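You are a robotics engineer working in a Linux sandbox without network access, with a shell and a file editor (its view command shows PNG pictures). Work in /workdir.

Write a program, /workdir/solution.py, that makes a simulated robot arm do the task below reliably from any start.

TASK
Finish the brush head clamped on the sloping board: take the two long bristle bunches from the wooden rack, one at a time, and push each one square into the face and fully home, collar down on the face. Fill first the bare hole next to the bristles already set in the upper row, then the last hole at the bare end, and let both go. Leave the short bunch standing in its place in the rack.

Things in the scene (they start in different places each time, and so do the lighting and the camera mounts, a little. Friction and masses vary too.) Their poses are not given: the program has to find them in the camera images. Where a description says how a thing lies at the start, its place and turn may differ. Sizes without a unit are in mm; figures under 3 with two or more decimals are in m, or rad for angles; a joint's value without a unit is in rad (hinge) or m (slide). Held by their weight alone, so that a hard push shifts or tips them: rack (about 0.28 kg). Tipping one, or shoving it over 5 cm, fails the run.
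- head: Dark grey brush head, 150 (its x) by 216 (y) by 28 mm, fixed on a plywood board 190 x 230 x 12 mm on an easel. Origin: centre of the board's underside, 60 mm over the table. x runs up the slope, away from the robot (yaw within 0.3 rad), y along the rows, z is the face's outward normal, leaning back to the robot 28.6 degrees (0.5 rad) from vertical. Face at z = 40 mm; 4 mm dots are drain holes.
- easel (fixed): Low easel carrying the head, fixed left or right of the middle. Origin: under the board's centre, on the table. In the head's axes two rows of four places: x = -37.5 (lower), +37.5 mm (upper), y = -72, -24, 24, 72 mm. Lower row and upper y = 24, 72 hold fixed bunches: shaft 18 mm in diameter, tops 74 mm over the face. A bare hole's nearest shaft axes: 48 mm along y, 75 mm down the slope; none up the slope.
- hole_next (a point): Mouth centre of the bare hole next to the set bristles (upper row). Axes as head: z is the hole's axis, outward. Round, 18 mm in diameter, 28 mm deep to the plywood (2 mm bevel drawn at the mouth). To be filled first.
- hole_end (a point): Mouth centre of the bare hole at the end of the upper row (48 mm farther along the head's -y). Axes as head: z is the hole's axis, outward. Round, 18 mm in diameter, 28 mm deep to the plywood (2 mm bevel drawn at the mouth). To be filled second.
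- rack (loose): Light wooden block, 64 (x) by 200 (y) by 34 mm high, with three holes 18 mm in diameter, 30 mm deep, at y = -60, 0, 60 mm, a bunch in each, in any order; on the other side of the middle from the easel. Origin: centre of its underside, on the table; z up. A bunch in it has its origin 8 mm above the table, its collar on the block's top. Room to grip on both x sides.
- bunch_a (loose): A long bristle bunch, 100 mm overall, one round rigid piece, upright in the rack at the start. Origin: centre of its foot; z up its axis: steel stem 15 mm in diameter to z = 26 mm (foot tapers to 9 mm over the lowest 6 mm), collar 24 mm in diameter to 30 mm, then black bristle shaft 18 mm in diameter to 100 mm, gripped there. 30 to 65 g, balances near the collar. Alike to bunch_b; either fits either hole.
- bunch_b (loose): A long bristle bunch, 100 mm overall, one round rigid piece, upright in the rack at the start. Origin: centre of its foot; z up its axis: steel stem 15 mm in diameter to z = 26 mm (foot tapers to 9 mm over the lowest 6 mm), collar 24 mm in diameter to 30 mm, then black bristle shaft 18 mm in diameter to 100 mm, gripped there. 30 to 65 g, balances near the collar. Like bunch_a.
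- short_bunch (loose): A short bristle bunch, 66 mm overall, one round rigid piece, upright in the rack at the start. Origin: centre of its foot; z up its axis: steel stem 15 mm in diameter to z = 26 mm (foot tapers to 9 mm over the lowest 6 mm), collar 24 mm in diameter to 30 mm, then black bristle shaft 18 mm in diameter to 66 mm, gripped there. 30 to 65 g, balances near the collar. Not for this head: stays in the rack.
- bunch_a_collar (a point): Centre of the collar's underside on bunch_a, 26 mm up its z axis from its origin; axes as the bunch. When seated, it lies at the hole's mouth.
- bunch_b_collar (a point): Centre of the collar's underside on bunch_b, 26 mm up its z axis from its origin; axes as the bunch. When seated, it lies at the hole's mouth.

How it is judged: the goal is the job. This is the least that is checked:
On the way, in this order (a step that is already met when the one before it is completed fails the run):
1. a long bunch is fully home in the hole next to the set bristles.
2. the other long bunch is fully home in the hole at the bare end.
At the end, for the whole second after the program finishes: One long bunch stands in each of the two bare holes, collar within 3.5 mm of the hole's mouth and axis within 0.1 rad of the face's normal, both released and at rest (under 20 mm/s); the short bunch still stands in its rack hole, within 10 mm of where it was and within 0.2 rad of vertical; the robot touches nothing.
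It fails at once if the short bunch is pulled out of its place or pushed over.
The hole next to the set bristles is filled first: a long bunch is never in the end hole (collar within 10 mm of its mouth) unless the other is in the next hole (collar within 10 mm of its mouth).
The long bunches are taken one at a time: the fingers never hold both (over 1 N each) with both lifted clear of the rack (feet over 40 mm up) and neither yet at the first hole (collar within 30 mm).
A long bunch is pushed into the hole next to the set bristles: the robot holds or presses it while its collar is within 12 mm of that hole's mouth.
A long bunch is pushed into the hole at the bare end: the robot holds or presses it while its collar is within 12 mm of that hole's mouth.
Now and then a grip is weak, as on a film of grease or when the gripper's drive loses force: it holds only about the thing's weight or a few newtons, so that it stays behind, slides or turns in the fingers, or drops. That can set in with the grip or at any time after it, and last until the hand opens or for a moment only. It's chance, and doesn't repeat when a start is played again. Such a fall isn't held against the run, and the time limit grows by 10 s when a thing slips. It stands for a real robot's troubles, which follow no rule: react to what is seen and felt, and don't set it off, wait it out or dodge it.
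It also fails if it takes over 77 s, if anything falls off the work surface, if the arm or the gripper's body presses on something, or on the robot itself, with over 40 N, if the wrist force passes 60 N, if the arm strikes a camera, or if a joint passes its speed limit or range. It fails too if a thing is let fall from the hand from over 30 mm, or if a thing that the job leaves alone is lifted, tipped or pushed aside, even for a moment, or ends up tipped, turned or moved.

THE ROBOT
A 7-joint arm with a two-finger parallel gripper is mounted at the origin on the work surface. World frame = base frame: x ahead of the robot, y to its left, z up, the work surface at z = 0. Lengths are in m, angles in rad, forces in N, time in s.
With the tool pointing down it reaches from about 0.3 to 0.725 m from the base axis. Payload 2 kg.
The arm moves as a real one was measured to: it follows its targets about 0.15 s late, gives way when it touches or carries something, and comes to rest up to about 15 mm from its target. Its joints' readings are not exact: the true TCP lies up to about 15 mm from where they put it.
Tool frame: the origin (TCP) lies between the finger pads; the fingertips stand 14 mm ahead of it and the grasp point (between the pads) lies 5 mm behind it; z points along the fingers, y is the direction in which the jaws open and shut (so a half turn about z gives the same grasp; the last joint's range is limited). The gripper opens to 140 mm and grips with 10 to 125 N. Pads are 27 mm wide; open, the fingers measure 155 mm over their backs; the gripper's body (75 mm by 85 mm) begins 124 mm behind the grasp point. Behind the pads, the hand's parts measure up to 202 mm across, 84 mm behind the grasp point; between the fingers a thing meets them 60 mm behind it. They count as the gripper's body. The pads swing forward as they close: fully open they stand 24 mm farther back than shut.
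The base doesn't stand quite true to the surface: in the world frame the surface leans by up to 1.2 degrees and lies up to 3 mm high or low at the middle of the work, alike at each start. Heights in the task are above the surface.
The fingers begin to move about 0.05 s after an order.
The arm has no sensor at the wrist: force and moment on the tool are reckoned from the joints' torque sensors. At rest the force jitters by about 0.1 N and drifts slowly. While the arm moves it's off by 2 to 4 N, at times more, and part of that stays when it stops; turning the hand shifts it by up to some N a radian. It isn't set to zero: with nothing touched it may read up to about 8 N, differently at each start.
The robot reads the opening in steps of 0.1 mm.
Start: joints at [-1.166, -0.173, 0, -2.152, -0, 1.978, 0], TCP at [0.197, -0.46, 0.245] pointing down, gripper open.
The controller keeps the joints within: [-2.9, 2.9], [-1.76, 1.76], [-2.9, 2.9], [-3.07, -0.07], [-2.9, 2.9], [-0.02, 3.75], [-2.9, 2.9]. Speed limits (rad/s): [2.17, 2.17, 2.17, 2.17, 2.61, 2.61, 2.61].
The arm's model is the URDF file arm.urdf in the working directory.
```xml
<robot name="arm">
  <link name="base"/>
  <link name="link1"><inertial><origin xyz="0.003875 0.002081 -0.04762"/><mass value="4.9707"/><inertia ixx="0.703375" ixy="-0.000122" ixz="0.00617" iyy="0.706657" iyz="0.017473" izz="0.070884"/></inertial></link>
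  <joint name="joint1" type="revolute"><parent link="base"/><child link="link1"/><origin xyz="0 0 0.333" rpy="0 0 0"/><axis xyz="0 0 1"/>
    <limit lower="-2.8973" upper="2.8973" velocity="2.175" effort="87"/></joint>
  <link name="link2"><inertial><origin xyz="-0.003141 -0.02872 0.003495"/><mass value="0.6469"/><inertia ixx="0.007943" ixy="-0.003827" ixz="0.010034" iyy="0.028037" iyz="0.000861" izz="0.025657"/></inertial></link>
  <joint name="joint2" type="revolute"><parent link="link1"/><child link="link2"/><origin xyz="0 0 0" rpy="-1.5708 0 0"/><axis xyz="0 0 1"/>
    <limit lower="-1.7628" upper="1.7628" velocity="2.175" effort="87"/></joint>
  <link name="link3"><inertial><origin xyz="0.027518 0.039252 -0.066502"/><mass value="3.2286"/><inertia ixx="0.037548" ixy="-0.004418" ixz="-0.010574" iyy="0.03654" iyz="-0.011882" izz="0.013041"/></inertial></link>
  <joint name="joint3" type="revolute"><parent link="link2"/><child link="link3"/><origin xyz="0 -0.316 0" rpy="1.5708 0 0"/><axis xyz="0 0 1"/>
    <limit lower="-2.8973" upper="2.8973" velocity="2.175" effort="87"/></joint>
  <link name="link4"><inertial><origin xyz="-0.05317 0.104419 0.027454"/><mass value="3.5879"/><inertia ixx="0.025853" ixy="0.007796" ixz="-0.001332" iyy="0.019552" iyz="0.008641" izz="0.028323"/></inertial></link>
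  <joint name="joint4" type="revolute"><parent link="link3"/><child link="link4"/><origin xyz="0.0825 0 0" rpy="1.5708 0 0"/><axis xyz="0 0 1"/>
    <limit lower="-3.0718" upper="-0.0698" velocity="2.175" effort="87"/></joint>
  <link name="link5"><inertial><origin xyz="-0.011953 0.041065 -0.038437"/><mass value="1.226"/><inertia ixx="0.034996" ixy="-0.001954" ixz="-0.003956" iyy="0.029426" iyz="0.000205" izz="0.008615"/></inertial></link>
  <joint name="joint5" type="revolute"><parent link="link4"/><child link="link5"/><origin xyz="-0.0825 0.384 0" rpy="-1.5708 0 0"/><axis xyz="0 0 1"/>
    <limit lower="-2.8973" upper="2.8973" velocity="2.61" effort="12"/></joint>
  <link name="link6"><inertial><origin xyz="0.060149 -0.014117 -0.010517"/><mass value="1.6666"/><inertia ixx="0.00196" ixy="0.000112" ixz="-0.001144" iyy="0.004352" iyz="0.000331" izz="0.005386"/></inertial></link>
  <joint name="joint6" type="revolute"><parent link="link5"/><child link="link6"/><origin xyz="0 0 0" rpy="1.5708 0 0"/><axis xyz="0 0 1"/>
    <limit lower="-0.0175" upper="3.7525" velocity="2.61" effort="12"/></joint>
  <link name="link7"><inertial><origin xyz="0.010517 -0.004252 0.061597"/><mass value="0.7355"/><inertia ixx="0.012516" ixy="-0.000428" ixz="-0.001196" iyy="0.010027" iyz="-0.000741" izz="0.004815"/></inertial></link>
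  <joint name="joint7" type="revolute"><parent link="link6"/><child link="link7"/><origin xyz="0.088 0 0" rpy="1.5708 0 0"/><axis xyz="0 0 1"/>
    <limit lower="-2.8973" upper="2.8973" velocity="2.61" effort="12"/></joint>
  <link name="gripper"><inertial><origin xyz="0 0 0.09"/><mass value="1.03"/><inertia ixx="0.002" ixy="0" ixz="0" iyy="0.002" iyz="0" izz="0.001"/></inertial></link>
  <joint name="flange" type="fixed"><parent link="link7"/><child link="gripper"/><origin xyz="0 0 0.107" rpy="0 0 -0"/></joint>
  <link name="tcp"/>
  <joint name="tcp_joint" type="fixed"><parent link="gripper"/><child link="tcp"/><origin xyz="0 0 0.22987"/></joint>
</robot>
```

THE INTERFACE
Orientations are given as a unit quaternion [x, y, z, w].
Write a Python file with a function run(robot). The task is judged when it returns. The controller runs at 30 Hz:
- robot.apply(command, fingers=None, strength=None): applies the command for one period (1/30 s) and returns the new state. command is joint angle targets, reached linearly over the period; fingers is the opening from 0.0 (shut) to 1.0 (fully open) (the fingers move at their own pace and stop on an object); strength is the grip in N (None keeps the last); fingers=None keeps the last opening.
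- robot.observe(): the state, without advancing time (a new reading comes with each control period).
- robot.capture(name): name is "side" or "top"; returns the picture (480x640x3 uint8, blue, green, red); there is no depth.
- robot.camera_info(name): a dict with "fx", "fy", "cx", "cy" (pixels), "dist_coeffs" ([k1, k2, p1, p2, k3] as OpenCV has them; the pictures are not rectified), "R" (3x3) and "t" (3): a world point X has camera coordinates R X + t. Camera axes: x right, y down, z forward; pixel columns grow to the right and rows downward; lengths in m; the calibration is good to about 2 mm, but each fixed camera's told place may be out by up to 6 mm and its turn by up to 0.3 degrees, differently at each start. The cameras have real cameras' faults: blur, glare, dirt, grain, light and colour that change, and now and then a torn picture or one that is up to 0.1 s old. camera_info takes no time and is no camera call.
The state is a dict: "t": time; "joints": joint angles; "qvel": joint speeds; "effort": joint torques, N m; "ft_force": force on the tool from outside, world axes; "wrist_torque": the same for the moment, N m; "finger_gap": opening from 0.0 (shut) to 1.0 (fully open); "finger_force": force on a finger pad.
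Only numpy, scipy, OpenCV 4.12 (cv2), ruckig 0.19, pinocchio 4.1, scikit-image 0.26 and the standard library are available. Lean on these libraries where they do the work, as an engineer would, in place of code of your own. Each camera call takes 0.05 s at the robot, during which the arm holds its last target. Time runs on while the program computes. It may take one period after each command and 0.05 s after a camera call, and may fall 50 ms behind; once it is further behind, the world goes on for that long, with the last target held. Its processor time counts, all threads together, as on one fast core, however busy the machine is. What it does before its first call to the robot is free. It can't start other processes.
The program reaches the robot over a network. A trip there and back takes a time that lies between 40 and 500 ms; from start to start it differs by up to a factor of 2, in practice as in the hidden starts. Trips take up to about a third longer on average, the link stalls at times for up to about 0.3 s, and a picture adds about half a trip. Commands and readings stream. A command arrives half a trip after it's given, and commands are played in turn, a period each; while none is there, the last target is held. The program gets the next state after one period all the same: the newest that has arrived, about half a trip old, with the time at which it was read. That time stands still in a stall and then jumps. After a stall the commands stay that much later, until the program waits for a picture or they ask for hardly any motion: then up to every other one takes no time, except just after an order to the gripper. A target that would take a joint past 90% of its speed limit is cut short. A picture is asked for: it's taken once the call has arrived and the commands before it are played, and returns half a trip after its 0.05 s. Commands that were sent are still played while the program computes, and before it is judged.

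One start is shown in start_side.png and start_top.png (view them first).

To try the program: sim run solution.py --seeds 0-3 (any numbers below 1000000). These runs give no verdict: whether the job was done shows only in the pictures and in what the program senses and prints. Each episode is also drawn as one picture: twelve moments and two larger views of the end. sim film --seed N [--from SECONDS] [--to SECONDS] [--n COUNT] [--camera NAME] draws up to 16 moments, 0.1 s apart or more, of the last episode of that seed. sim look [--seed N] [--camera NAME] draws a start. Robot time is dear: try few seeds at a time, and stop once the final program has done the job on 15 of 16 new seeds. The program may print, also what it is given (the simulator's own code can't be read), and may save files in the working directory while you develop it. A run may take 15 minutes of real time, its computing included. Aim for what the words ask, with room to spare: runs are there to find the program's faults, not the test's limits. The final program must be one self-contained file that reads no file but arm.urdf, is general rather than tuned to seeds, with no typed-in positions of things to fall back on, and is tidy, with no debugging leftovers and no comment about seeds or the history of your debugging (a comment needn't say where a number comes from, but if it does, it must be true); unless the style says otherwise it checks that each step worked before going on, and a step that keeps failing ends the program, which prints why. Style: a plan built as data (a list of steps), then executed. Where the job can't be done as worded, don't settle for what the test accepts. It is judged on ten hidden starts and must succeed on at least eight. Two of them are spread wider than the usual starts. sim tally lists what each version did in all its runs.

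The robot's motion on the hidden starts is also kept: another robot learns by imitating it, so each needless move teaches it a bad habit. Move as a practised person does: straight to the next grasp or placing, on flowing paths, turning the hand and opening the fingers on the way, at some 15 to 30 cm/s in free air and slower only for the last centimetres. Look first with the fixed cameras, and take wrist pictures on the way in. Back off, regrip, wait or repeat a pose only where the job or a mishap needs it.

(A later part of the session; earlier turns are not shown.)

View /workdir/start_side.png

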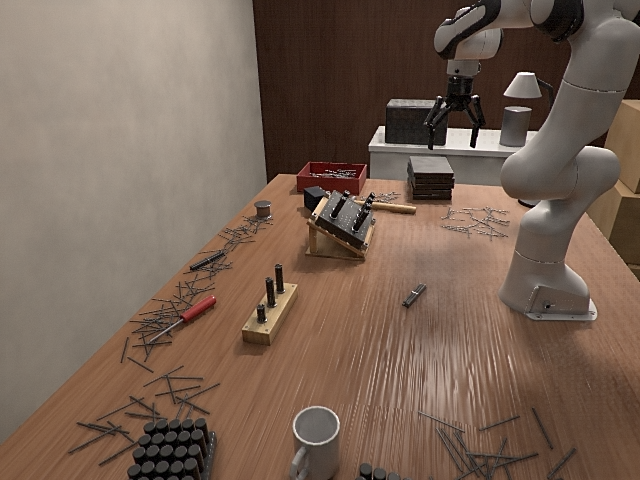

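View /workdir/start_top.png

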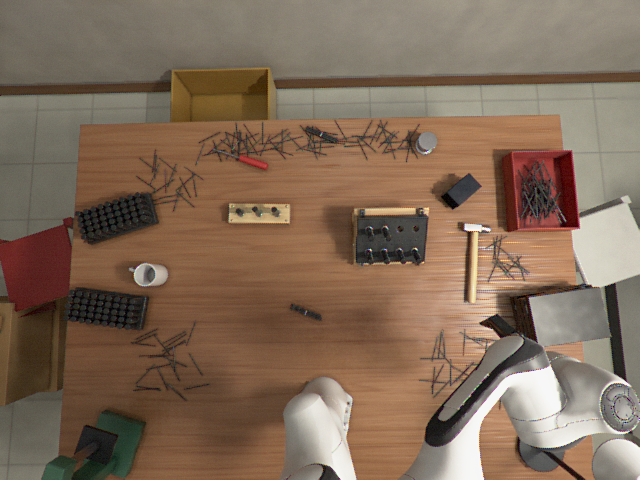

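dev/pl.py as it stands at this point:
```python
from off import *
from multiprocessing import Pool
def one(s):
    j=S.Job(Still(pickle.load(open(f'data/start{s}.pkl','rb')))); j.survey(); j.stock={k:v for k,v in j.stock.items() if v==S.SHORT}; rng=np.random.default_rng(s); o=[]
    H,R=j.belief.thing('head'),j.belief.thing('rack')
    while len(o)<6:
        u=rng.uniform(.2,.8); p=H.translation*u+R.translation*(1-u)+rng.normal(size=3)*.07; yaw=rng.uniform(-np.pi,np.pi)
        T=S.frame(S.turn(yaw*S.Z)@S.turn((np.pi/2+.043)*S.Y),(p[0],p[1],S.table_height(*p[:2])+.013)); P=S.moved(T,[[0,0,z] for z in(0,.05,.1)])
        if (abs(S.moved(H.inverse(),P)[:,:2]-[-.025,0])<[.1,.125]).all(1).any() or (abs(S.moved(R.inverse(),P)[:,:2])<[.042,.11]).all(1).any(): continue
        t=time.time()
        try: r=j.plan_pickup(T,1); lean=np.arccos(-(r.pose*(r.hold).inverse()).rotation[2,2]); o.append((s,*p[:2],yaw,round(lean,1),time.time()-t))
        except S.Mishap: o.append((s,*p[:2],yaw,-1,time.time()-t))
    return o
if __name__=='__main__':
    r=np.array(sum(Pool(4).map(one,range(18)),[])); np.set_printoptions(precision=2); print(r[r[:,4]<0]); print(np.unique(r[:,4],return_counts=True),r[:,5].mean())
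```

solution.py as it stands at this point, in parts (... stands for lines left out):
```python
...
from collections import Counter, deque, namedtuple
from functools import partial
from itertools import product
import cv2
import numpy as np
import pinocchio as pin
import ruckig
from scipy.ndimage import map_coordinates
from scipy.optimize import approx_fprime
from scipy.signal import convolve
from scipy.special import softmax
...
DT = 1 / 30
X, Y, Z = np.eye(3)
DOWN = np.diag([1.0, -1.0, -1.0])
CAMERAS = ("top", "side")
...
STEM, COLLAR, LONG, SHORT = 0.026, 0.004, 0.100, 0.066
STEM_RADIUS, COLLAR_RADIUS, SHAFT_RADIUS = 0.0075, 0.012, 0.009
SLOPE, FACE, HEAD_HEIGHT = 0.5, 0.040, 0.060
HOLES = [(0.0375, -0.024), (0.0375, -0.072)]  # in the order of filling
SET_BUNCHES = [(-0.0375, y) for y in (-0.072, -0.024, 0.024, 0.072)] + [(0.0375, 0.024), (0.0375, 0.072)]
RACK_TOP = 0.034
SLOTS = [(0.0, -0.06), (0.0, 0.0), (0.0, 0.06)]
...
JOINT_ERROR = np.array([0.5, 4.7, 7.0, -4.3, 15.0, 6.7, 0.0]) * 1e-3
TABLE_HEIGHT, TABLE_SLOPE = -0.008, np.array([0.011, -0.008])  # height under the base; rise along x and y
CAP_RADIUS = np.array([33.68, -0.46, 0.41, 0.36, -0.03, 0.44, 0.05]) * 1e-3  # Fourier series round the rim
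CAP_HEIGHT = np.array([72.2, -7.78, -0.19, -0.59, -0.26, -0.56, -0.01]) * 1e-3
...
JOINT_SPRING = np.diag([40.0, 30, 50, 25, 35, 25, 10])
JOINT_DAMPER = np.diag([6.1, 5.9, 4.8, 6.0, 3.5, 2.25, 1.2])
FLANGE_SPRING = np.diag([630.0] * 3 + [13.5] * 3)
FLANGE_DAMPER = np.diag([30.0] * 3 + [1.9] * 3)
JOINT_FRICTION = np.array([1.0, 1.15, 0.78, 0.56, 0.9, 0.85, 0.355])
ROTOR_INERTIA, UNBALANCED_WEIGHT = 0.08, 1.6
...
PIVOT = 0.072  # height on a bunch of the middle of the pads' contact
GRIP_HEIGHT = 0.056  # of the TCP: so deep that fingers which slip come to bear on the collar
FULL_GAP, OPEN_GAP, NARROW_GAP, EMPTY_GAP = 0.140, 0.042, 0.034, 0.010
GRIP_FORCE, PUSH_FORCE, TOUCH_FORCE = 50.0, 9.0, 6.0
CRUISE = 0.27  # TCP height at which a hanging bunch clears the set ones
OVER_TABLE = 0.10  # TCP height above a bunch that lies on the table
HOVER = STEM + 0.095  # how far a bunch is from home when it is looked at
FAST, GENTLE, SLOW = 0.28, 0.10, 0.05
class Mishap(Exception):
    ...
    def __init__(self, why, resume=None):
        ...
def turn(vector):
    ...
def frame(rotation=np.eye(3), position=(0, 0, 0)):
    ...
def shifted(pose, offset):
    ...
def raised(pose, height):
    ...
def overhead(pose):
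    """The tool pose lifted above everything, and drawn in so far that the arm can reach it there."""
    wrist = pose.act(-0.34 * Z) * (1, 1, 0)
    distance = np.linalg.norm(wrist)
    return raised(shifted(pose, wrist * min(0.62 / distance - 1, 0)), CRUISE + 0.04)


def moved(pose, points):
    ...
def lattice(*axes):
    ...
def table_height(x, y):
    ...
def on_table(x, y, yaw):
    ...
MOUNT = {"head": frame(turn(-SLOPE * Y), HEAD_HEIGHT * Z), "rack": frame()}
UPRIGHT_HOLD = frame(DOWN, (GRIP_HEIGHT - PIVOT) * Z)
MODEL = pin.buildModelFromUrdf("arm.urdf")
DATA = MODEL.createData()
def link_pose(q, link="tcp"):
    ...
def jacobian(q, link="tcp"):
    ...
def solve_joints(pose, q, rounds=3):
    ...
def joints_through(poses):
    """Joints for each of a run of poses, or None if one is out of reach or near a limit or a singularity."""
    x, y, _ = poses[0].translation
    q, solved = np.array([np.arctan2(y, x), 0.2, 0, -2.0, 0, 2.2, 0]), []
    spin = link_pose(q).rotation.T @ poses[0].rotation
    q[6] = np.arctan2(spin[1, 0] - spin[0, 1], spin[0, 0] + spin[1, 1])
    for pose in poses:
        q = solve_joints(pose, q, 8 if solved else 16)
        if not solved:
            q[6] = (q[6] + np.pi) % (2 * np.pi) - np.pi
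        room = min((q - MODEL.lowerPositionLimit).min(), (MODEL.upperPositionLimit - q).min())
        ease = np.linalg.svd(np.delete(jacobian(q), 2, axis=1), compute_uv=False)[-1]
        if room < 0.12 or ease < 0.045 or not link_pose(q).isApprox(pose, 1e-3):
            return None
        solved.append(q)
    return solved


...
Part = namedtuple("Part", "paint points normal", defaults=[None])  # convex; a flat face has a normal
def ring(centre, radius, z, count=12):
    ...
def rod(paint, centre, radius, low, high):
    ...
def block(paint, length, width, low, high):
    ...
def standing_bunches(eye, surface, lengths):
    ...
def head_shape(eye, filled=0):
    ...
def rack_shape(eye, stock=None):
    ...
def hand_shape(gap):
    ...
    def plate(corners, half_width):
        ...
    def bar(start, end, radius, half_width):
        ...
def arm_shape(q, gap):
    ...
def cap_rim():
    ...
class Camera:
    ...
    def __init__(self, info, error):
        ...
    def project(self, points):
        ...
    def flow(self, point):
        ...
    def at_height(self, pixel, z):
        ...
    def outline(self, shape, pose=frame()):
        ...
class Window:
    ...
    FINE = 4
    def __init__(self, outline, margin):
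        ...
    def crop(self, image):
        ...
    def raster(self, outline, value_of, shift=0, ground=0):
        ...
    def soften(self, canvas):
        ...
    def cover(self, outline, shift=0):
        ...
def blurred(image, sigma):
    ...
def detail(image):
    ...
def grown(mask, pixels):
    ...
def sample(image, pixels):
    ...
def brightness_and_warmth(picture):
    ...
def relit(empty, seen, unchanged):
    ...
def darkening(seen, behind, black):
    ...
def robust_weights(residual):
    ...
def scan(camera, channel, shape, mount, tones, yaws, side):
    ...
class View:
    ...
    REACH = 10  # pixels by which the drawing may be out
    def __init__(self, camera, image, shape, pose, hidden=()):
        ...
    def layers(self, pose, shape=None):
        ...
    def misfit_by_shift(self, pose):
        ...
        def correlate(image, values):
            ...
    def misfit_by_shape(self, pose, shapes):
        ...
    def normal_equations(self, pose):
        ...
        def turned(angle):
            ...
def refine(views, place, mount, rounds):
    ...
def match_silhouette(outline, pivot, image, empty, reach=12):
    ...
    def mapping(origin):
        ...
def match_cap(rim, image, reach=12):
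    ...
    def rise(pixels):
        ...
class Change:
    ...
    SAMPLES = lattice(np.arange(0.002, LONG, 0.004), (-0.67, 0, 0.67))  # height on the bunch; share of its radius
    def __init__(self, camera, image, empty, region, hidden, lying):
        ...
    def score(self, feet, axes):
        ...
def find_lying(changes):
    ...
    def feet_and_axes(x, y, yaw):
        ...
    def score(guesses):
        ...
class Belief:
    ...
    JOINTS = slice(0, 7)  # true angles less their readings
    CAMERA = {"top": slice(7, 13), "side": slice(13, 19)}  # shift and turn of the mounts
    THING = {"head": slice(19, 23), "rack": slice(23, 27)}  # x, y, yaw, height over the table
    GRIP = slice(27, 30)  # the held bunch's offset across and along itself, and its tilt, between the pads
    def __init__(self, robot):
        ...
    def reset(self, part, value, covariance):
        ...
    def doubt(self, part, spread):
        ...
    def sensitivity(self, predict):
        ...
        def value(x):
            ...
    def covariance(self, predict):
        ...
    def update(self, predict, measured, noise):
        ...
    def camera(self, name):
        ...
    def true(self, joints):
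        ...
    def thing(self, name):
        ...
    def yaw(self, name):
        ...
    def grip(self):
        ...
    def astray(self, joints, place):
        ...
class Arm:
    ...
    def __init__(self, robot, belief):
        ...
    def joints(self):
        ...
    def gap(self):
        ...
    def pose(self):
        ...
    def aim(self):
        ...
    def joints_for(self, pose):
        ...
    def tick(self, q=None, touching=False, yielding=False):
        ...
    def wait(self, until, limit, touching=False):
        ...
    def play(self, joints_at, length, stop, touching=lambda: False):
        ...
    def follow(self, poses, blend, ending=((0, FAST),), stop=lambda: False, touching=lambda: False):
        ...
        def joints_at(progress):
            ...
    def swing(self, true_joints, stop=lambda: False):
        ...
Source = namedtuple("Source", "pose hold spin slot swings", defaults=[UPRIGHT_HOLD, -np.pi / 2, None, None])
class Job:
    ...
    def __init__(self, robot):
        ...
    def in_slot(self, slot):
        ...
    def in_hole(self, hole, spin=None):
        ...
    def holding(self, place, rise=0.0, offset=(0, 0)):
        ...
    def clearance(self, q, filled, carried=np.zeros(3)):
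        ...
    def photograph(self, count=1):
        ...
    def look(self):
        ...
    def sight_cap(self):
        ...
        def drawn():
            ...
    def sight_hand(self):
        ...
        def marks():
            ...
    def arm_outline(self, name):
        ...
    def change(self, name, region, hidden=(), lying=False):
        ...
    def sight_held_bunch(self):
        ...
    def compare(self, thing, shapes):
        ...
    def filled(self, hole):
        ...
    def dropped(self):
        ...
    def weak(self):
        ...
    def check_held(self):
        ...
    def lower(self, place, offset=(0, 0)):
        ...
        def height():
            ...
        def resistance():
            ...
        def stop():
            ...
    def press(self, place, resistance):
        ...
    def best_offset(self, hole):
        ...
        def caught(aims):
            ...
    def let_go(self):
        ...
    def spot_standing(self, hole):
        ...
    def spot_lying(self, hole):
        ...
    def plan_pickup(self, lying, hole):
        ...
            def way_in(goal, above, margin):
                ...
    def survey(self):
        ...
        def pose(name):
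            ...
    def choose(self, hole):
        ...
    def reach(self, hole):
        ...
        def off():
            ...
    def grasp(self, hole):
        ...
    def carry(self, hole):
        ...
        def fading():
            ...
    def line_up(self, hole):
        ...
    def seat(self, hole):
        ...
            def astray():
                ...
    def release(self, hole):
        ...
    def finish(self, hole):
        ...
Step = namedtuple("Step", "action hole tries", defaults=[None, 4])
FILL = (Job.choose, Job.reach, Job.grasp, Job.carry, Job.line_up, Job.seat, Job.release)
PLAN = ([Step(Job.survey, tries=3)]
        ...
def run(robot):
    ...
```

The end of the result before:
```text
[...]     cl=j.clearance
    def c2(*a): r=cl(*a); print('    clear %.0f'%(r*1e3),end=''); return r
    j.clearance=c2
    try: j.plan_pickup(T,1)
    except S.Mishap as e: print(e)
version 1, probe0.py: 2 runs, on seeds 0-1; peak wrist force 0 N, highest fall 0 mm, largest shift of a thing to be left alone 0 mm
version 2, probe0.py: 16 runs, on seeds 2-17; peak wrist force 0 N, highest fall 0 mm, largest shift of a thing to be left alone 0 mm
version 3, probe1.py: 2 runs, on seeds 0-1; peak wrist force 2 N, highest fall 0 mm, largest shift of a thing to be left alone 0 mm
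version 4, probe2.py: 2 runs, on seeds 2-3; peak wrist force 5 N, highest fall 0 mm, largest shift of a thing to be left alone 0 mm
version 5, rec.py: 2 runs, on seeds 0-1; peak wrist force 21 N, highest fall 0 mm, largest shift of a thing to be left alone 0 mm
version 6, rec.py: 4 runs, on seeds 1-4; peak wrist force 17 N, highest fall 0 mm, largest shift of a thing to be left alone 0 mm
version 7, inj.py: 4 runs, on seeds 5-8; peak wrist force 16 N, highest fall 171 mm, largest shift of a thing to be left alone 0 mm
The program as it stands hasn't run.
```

```bash
cd /workdir && sed -n 900,985p solution.py; cat dev/off.py | head -30
```

```text
        """The evidence that a bunch stands in this hole: negative if it looks bare."""
        bare, full = self.compare("head", [partial(head_shape, filled=count) for count in (hole, hole + 1)])
        return bare - full

    # Feeling

    def dropped(self):
        return self.arm.gap < EMPTY_GAP

    def weak(self):
        return self.arm.state["finger_force"] < 0.5 * GRIP_FORCE

    def check_held(self):
        if self.dropped():
            self.mislaid = True
            raise Mishap("the bunch is not between the fingers", Job.choose)

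    def lower(self, place, offset=(0, 0)):
        """Lower the held bunch into a place until it is in or meets something.

        Returns a function that gives the force with which the bunch is pushed back.
        """
        arm, axis = self.arm, place.rotation[:, 2]
        free_forces = deque([arm.state["ft_force"]], maxlen=20)

        def height():
            return self.belief.astray(arm.joints, place)[2]

        def resistance():
            return (arm.state["ft_force"] - np.median(free_forces, axis=0)) @ axis

        def stop():
            if height() > STEM + 0.006:
                free_forces.append(arm.state["ft_force"])
            return self.dropped() or resistance() > TOUCH_FORCE

        lined_up = np.clip(height() - 0.04, min(height(), STEM + 0.008), HOVER)
        arm.follow([self.holding(place, lined_up, offset), self.holding(place, 0, offset)], 0.035 if lined_up > 0.06 else 0.005,
                   [(STEM + 0.006, SLOW), (STEM + 0.07, FAST)], stop, lambda: height() < STEM + 0.002)
        return resistance

    def press(self, place, resistance):
        """Push along the axis, going with whatever gives, until the hand stands still against a firm stop."""
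        arm, axis, start = self.arm, place.rotation[:, 2], self.arm.aim()
        floor = place.act(GRIP_HEIGHT * Z)
        level, lowest, track = 0.0, (floor - start.translation) @ axis, []
        firm = False
        for k in range(round(2.5 / DT)):
            reached, now = (arm.pose().translation - start.translation) @ axis, arm.state["t"]
            track.append((now, reached))
            lately = [depth for time, depth in track if time > now - 0.15]
            firm = k > 6 and len(lately) > 3 and np.ptp(lately) < 0.0004 and resistance() > TOUCH_FORCE
            if firm or self.dropped():
                break
            level += 0.3 * (max(reached, lowest) - level)
            arm.force = -PUSH_FORCE * min(1, (k + 1) / 4) * axis
            arm.tick(arm.joints_for(shifted(start, level * axis)), touching=True, yielding=True)
        joints = arm.joints
        for share in (0.7, 0.5, 0):
            arm.force = share * arm.force
            arm.tick(touching=True)
        return firm, joints

    def best_offset(self, hole):
        """Where to try the foot, from the believed middle of the hole, given the misses so far."""
        if not self.misses:
            return np.zeros(2)
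        belief, offsets = self.belief, lattice(*[np.arange(-14, 15) * 1e-3] * 2)
        spread = belief.covariance(lambda: belief.astray(self.misses[-1], self.in_hole(hole))[:2])
        chance = softmax(-0.5 * np.sum(offsets * np.linalg.solve(spread, offsets.T).T, axis=1))

        def caught(aims):
            return np.linalg.norm(np.array(aims)[:, None] - offsets, axis=2) < 0.0038

        chance *= np.prod(1 - 0.97 * caught([belief.astray(q, self.in_hole(hole))[:2] for q in self.misses]), axis=0)
        return offsets[(caught(offsets) @ chance).argmax()]

    def let_go(self):
        arm = self.arm
        arm.opening = NARROW_GAP if self.source.swings else OPEN_GAP
        if not arm.wait(lambda: arm.gap > 2 * SHAFT_RADIUS + 0.008, 1.5, touching=True):
            raise Mishap("the fingers do not open")

    # Getting a lost bunch back

    def spot_standing(self, hole):
import sys,os,pickle,time,numpy as np
os.chdir('/workdir'); sys.path.insert(0,'.'); import solution as S
np.set_printoptions(precision=1,suppress=True,linewidth=200)
class Still:
    def __init__(s,d): s.d=d; s.k=0
    def camera_info(s,n): return s.d['info'][n]
    def observe(s): return dict(joints=np.array([-1.166,-.173,0,-2.152,0,1.978,0]),t=0,finger_gap=1)
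    def capture(s,n): s.k+=1; return s.d['img'][n][s.k%2]
if __name__=='__main__':
  ms=S.View.misfit_by_shape; acc=[]
  def m2(self,*a): m=ms(self,*a); acc.append(np.round(m-m.min())); return m
  S.View.misfit_by_shape=m2
  up=S.Belief.update
  def u2(self,p,m,n):
    d=np.ravel(m)-np.ravel(p()); ok=up(self,p,m,n); acc.append((np.round(d,1),ok) if not ok else np.round(d,1)); return ok
  S.Belief.update=u2
  for s in range(18):
    j=S.Job(Still(pickle.load(open(f'data/start{s}.pkl','rb')))); t=time.time(); j.survey(); print(s,j.belief.x[19:27]*1e3,list(j.stock.values()).index(S.SHORT),round(time.time()-t,2),*acc[:2],acc[3],acc[5]); acc.clear()
```

```bash
cd /workdir && python - <<'E'
s=open('solution.py').read()
s=s.replace('''"""The tool pose lifted above everything, and drawn in so far that the arm can reach it there."""''','''"""The tool pose lifted above everything, and moved in or out so far that the arm can reach it there."""''')
s=s.replace("wrist * min(0.62 / distance - 1, 0))","wrist * (np.clip(distance, 0.30, 0.62) / distance - 1))")
s=s.replace("room < 0.12 or ease < 0.045","room < 0.06 or ease < 0.035")
open('solution.py','w').write(s)
E
cd dev; OMP_NUM_THREADS=1 python pl.py
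```

```text
[[ 0.    0.69  0.    0.72 -1.    0.06]
 [ 0.    0.5  -0.1   0.16 -1.    0.29]
 [ 1.    0.52  0.13 -2.97 -1.    0.55]
 [ 1.    0.71  0.03  0.71 -1.    0.03]
 [ 1.    0.61  0.15 -2.75 -1.    0.12]
 [ 2.    0.59  0.01 -0.49 -1.    0.72]
 [ 2.    0.6   0.14 -0.39 -1.    0.64]
 [ 2.    0.78 -0.06 -1.91 -1.    0.23]
 [ 3.    0.36 -0.07 -2.43 -1.    0.18]
 [ 3.    0.5   0.08 -1.3  -1.    0.18]
 [ 4.    0.49 -0.09 -0.01 -1.    0.14]
 [ 4.    0.58 -0.07  0.84 -1.    0.32]
 [ 5.    0.42  0.07 -3.03 -1.    0.05]
 [ 5.    0.58  0.02 -2.47 -1.    0.29]
 [ 5.    0.61  0.02  3.07 -1.    0.11]
 [ 6.    0.4   0.08 -2.84 -1.    0.03]
 [ 6.    0.43  0.08 -2.47 -1.    0.5 ]
 [ 6.    0.52  0.06  2.96 -1.    1.83]
 [ 6.    0.48 -0.    2.4  -1.    1.62]
 [ 7.    0.53 -0.1   0.03 -1.    0.17]
 [ 7.    0.4  -0.08  3.07 -1.    0.03]
 [ 7.    0.32 -0.09  0.09 -1.    0.35]
 [ 8.    0.44 -0.07  2.32 -1.    1.34]
 [ 8.    0.47  0.07 -0.13 -1.    0.1 ]
 [ 8.    0.38 -0.05 -2.54 -1.    0.04]
 [ 8.    0.65 -0.05 -2.82 -1.    0.16]
 [ 8.    0.6   0.05 -1.41 -1.    0.57]
 [ 9.    0.64  0.01  3.04 -1.    0.11]
 [ 9.    0.6  -0.02  2.71 -1.    0.19]
 [ 9.    0.59 -0.04  0.85 -1.    0.16]
 [10.    0.43  0.05  0.11 -1.    0.6 ]
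 [10.    0.37  0.13 -2.28 -1.    0.04]
 [10.    0.47  0.06  0.15 -1.    0.35]
 [11.    0.48 -0.11  0.77 -1.    0.17]
 [11.    0.43 -0.02 -0.44 -1.    0.53]
 [12.    0.58  0.03 -1.96 -1.    0.23]
 [13.    0.29  0.12 -2.66 -1.    0.03]
 [13.    0.59 -0.   -0.28 -1.    0.15]
 [13.    0.41 -0.01  2.8  -1.    0.05]
 [15.    0.76 -0.01 -3.03 -1.    0.21]
 [15.    0.68 -0.02  3.13 -1.    0.09]
 [16.    0.43 -0.09  2.85 -1.    0.03]
 [16.    0.52 -0.05  2.61 -1.    0.24]
 [16.    0.59 -0.09  2.49 -1.    0.23]
 [16.    0.43 -0.06 -1.42 -1.    0.34]
 [17.    0.48 -0.   -3.05 -1.    0.35]
 [17.    0.53 -0.05 -0.13 -1.    0.08]]
(array([-1. ,  0.2,  0.4,  0.6,  0.8]), array([47,  6, 11, 13, 31])) 1.2148149653717324
```

```bash
cd /workdir/dev && cat > pl3.py <<'E'
from off import *
from collections import Counter
np.set_printoptions(precision=2)
log=[]
def why(poses):
    x, y, _ = poses[0].translation
    q, solved = np.array([np.arctan2(y, x), 0.2, 0, -2.0, 0, 2.2, 0]), []
    spin = S.link_pose(q).rotation.T @ poses[0].rotation
    q[6] = np.arctan2(spin[1, 0] - spin[0, 1], spin[0, 0] + spin[1, 1])
    tag='pick' if poses[-1].translation[2]<.05 else 'put'
    for k,pose in enumerate(poses):
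        q = S.solve_joints(pose, q, 8 if solved else 16)
        if not solved: q[6] = (q[6] + np.pi) % (2 * np.pi) - np.pi
        rooms = np.minimum((q - S.MODEL.lowerPositionLimit), (S.MODEL.upperPositionLimit - q))
        ease = np.linalg.svd(np.delete(S.jacobian(q), 2, axis=1), compute_uv=False)[-1]
        ok=S.link_pose(q).isApprox(pose, 1e-3)
        if not ok: log.append(f'{tag} noIK@{k}'); return
        if rooms.min() < 0.06: log.append(f'{tag} q{rooms.argmin()+1}@{k}'); return
        if ease<.035: log.append(f'{tag} sing@{k}'); return
        solved.append(q)
    log.append(tag+' ik'); return solved
S.joints_through=why
for s,x,y,yaw in((0,.5,-.1,.16),(1,.52,.13,-2.97),(2,.59,.01,-.49),(3,.5,.08,-1.3),(5,.42,.07,-3.03),(5,.58,.02,-2.47),(6,.52,.06,2.96),(6,.48,0,2.4),(8,.44,-.07,2.32),(9,.6,-.02,2.71),(10,.43,.05,.11),(11,.43,-.02,-.44),(12,.58,.03,-1.96),(13,.41,-.01,2.8),(16,.43,-.06,-1.42),(17,.48,0,-3.05)):
    j=S.Job(Still(pickle.load(open(f'data/start{s}.pkl','rb')))); j.survey(); j.stock={k:v for k,v in j.stock.items() if v==S.SHORT}
    T=S.frame(S.turn(yaw*S.Z)@S.turn((np.pi/2+.043)*S.Y),(x,y,S.table_height(x,y)+.013)); log.clear()
    try: j.plan_pickup(T,1); r='OK'
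    except S.Mishap as e: r='no'
    print(s,x,y,yaw,r,j.belief.x[19:22],j.belief.x[23:26],dict(Counter(log)))
E
OMP_NUM_THREADS=1 python pl3.py
```

```text
0 0.5 -0.1 0.16 no [ 0.44 -0.22 -0.29] [ 0.63  0.13 -0.18] {'pick noIK@2': 1, 'pick q7@0': 4, 'pick ik': 3, 'put q4@1': 3, 'put q7@3': 5, 'put q7@2': 3, 'put q7@0': 15, 'put q4@2': 1, 'put q6@0': 2, 'put q7@1': 3}
1 0.52 0.13 -2.97 no [0.57 0.27 0.27] [ 0.55 -0.07 -0.17] {'pick noIK@1': 2, 'pick q7@0': 3, 'pick q4@2': 1, 'pick sing@3': 1, 'pick ik': 1, 'put noIK@2': 4, 'put noIK@4': 1, 'put ik': 9, 'put q6@0': 1, 'put noIK@3': 1}
2 0.59 0.01 -0.49 no [ 0.61 -0.19 -0.24] [ 0.62  0.3  -0.35] {'pick noIK@2': 4, 'pick ik': 4}
3 0.5 0.08 -1.3 no [0.45 0.21 0.04] [ 0.56 -0.27 -0.21] {'pick ik': 8}
5 0.42 0.07 -3.03 no [ 0.57  0.15 -0.14] [ 0.44 -0.08 -0.31] {'pick noIK@1': 2, 'pick q7@0': 3, 'pick q4@1': 1, 'pick q4@2': 2}
5 0.58 0.02 -2.47 no [ 0.57  0.15 -0.14] [ 0.44 -0.08 -0.31] {'pick ik': 8}
6 0.52 0.06 2.96 no [ 0.6  -0.3  -0.07] [0.44 0.25 0.29] {'pick ik': 7, 'pick q7@4': 1, 'put q7@4': 3, 'put ik': 37, 'put q7@0': 19, 'put noIK@2': 14, 'put q7@3': 2, 'put q7@1': 2, 'put q6@0': 2, 'put sing@3': 1, 'put q7@2': 3, 'put q5@3': 1, 'put noIK@1': 6, 'put sing@4': 2, 'put q5@0': 2, 'put noIK@3': 1, 'put sing@1': 1}
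6 0.48 0 2.4 no [ 0.6  -0.3  -0.07] [0.44 0.25 0.29] {'pick ik': 8, 'put q7@4': 3, 'put ik': 37, 'put q7@0': 19, 'put noIK@2': 14, 'put q7@3': 2, 'put q7@1': 2, 'put q6@0': 2, 'put sing@3': 1, 'put q7@2': 3, 'put q5@3': 1, 'put noIK@1': 6, 'put sing@4': 2, 'put q5@0': 2, 'put noIK@3': 1, 'put sing@1': 1}
8 0.44 -0.07 2.32 no [ 0.54 -0.21  0.17] [ 0.53  0.18 -0.03] {'pick ik': 8, 'put q7@3': 6, 'put q7@0': 11, 'put noIK@2': 11, 'put noIK@3': 2, 'put ik': 23, 'put q7@2': 2, 'put q6@0': 4, 'put q7@1': 3, 'put noIK@4': 1, 'put sing@1': 1}
9 0.6 -0.02 2.71 no [0.61 0.17 0.17] [ 0.47 -0.14  0.49] {'pick ik': 8}
10 0.43 0.05 0.11 no [ 0.63 -0.14 -0.21] [0.45 0.22 0.79] {'pick ik': 4, 'put q7@1': 5, 'put q7@3': 8, 'put q7@4': 6, 'put q7@0': 35, 'put ik': 3, 'pick q7@0': 4, 'put q7@2': 5, 'put sing@4': 1, 'put q6@0': 1}
11 0.43 -0.02 -0.44 no [ 0.43 -0.24 -0.28] [ 0.47  0.28 -0.53] {'pick ik': 4, 'put q4@1': 4, 'put q7@4': 4, 'put q7@3': 8, 'put q7@2': 2, 'put q7@0': 32, 'put ik': 2, 'put q4@2': 4, 'pick q7@0': 4, 'put q7@1': 6, 'put q6@0': 2}
12 0.58 0.03 -1.96 no [ 0.6   0.16 -0.2 ] [ 0.44 -0.21 -0.08] {'pick ik': 8}
13 0.41 -0.01 2.8 no [ 0.51  0.15 -0.15] [ 0.52 -0.21 -0.44] {'pick q4@1': 4, 'pick q4@2': 4}
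16 0.43 -0.06 -1.42 no [ 0.56  0.1  -0.1 ] [ 0.52 -0.14  0.6 ] {'pick ik': 8}
17 0.48 0 -3.05 no [ 0.55 -0.22 -0.08] [0.48 0.26 0.1 ] {'pick sing@1': 2, 'pick q4@1': 2, 'pick q7@0': 2, 'pick q4@2': 1, 'pick ik': 1, 'put noIK@2': 4, 'put noIK@3': 1, 'put ik': 9, 'put q6@0': 1, 'put sing@3': 1}
```

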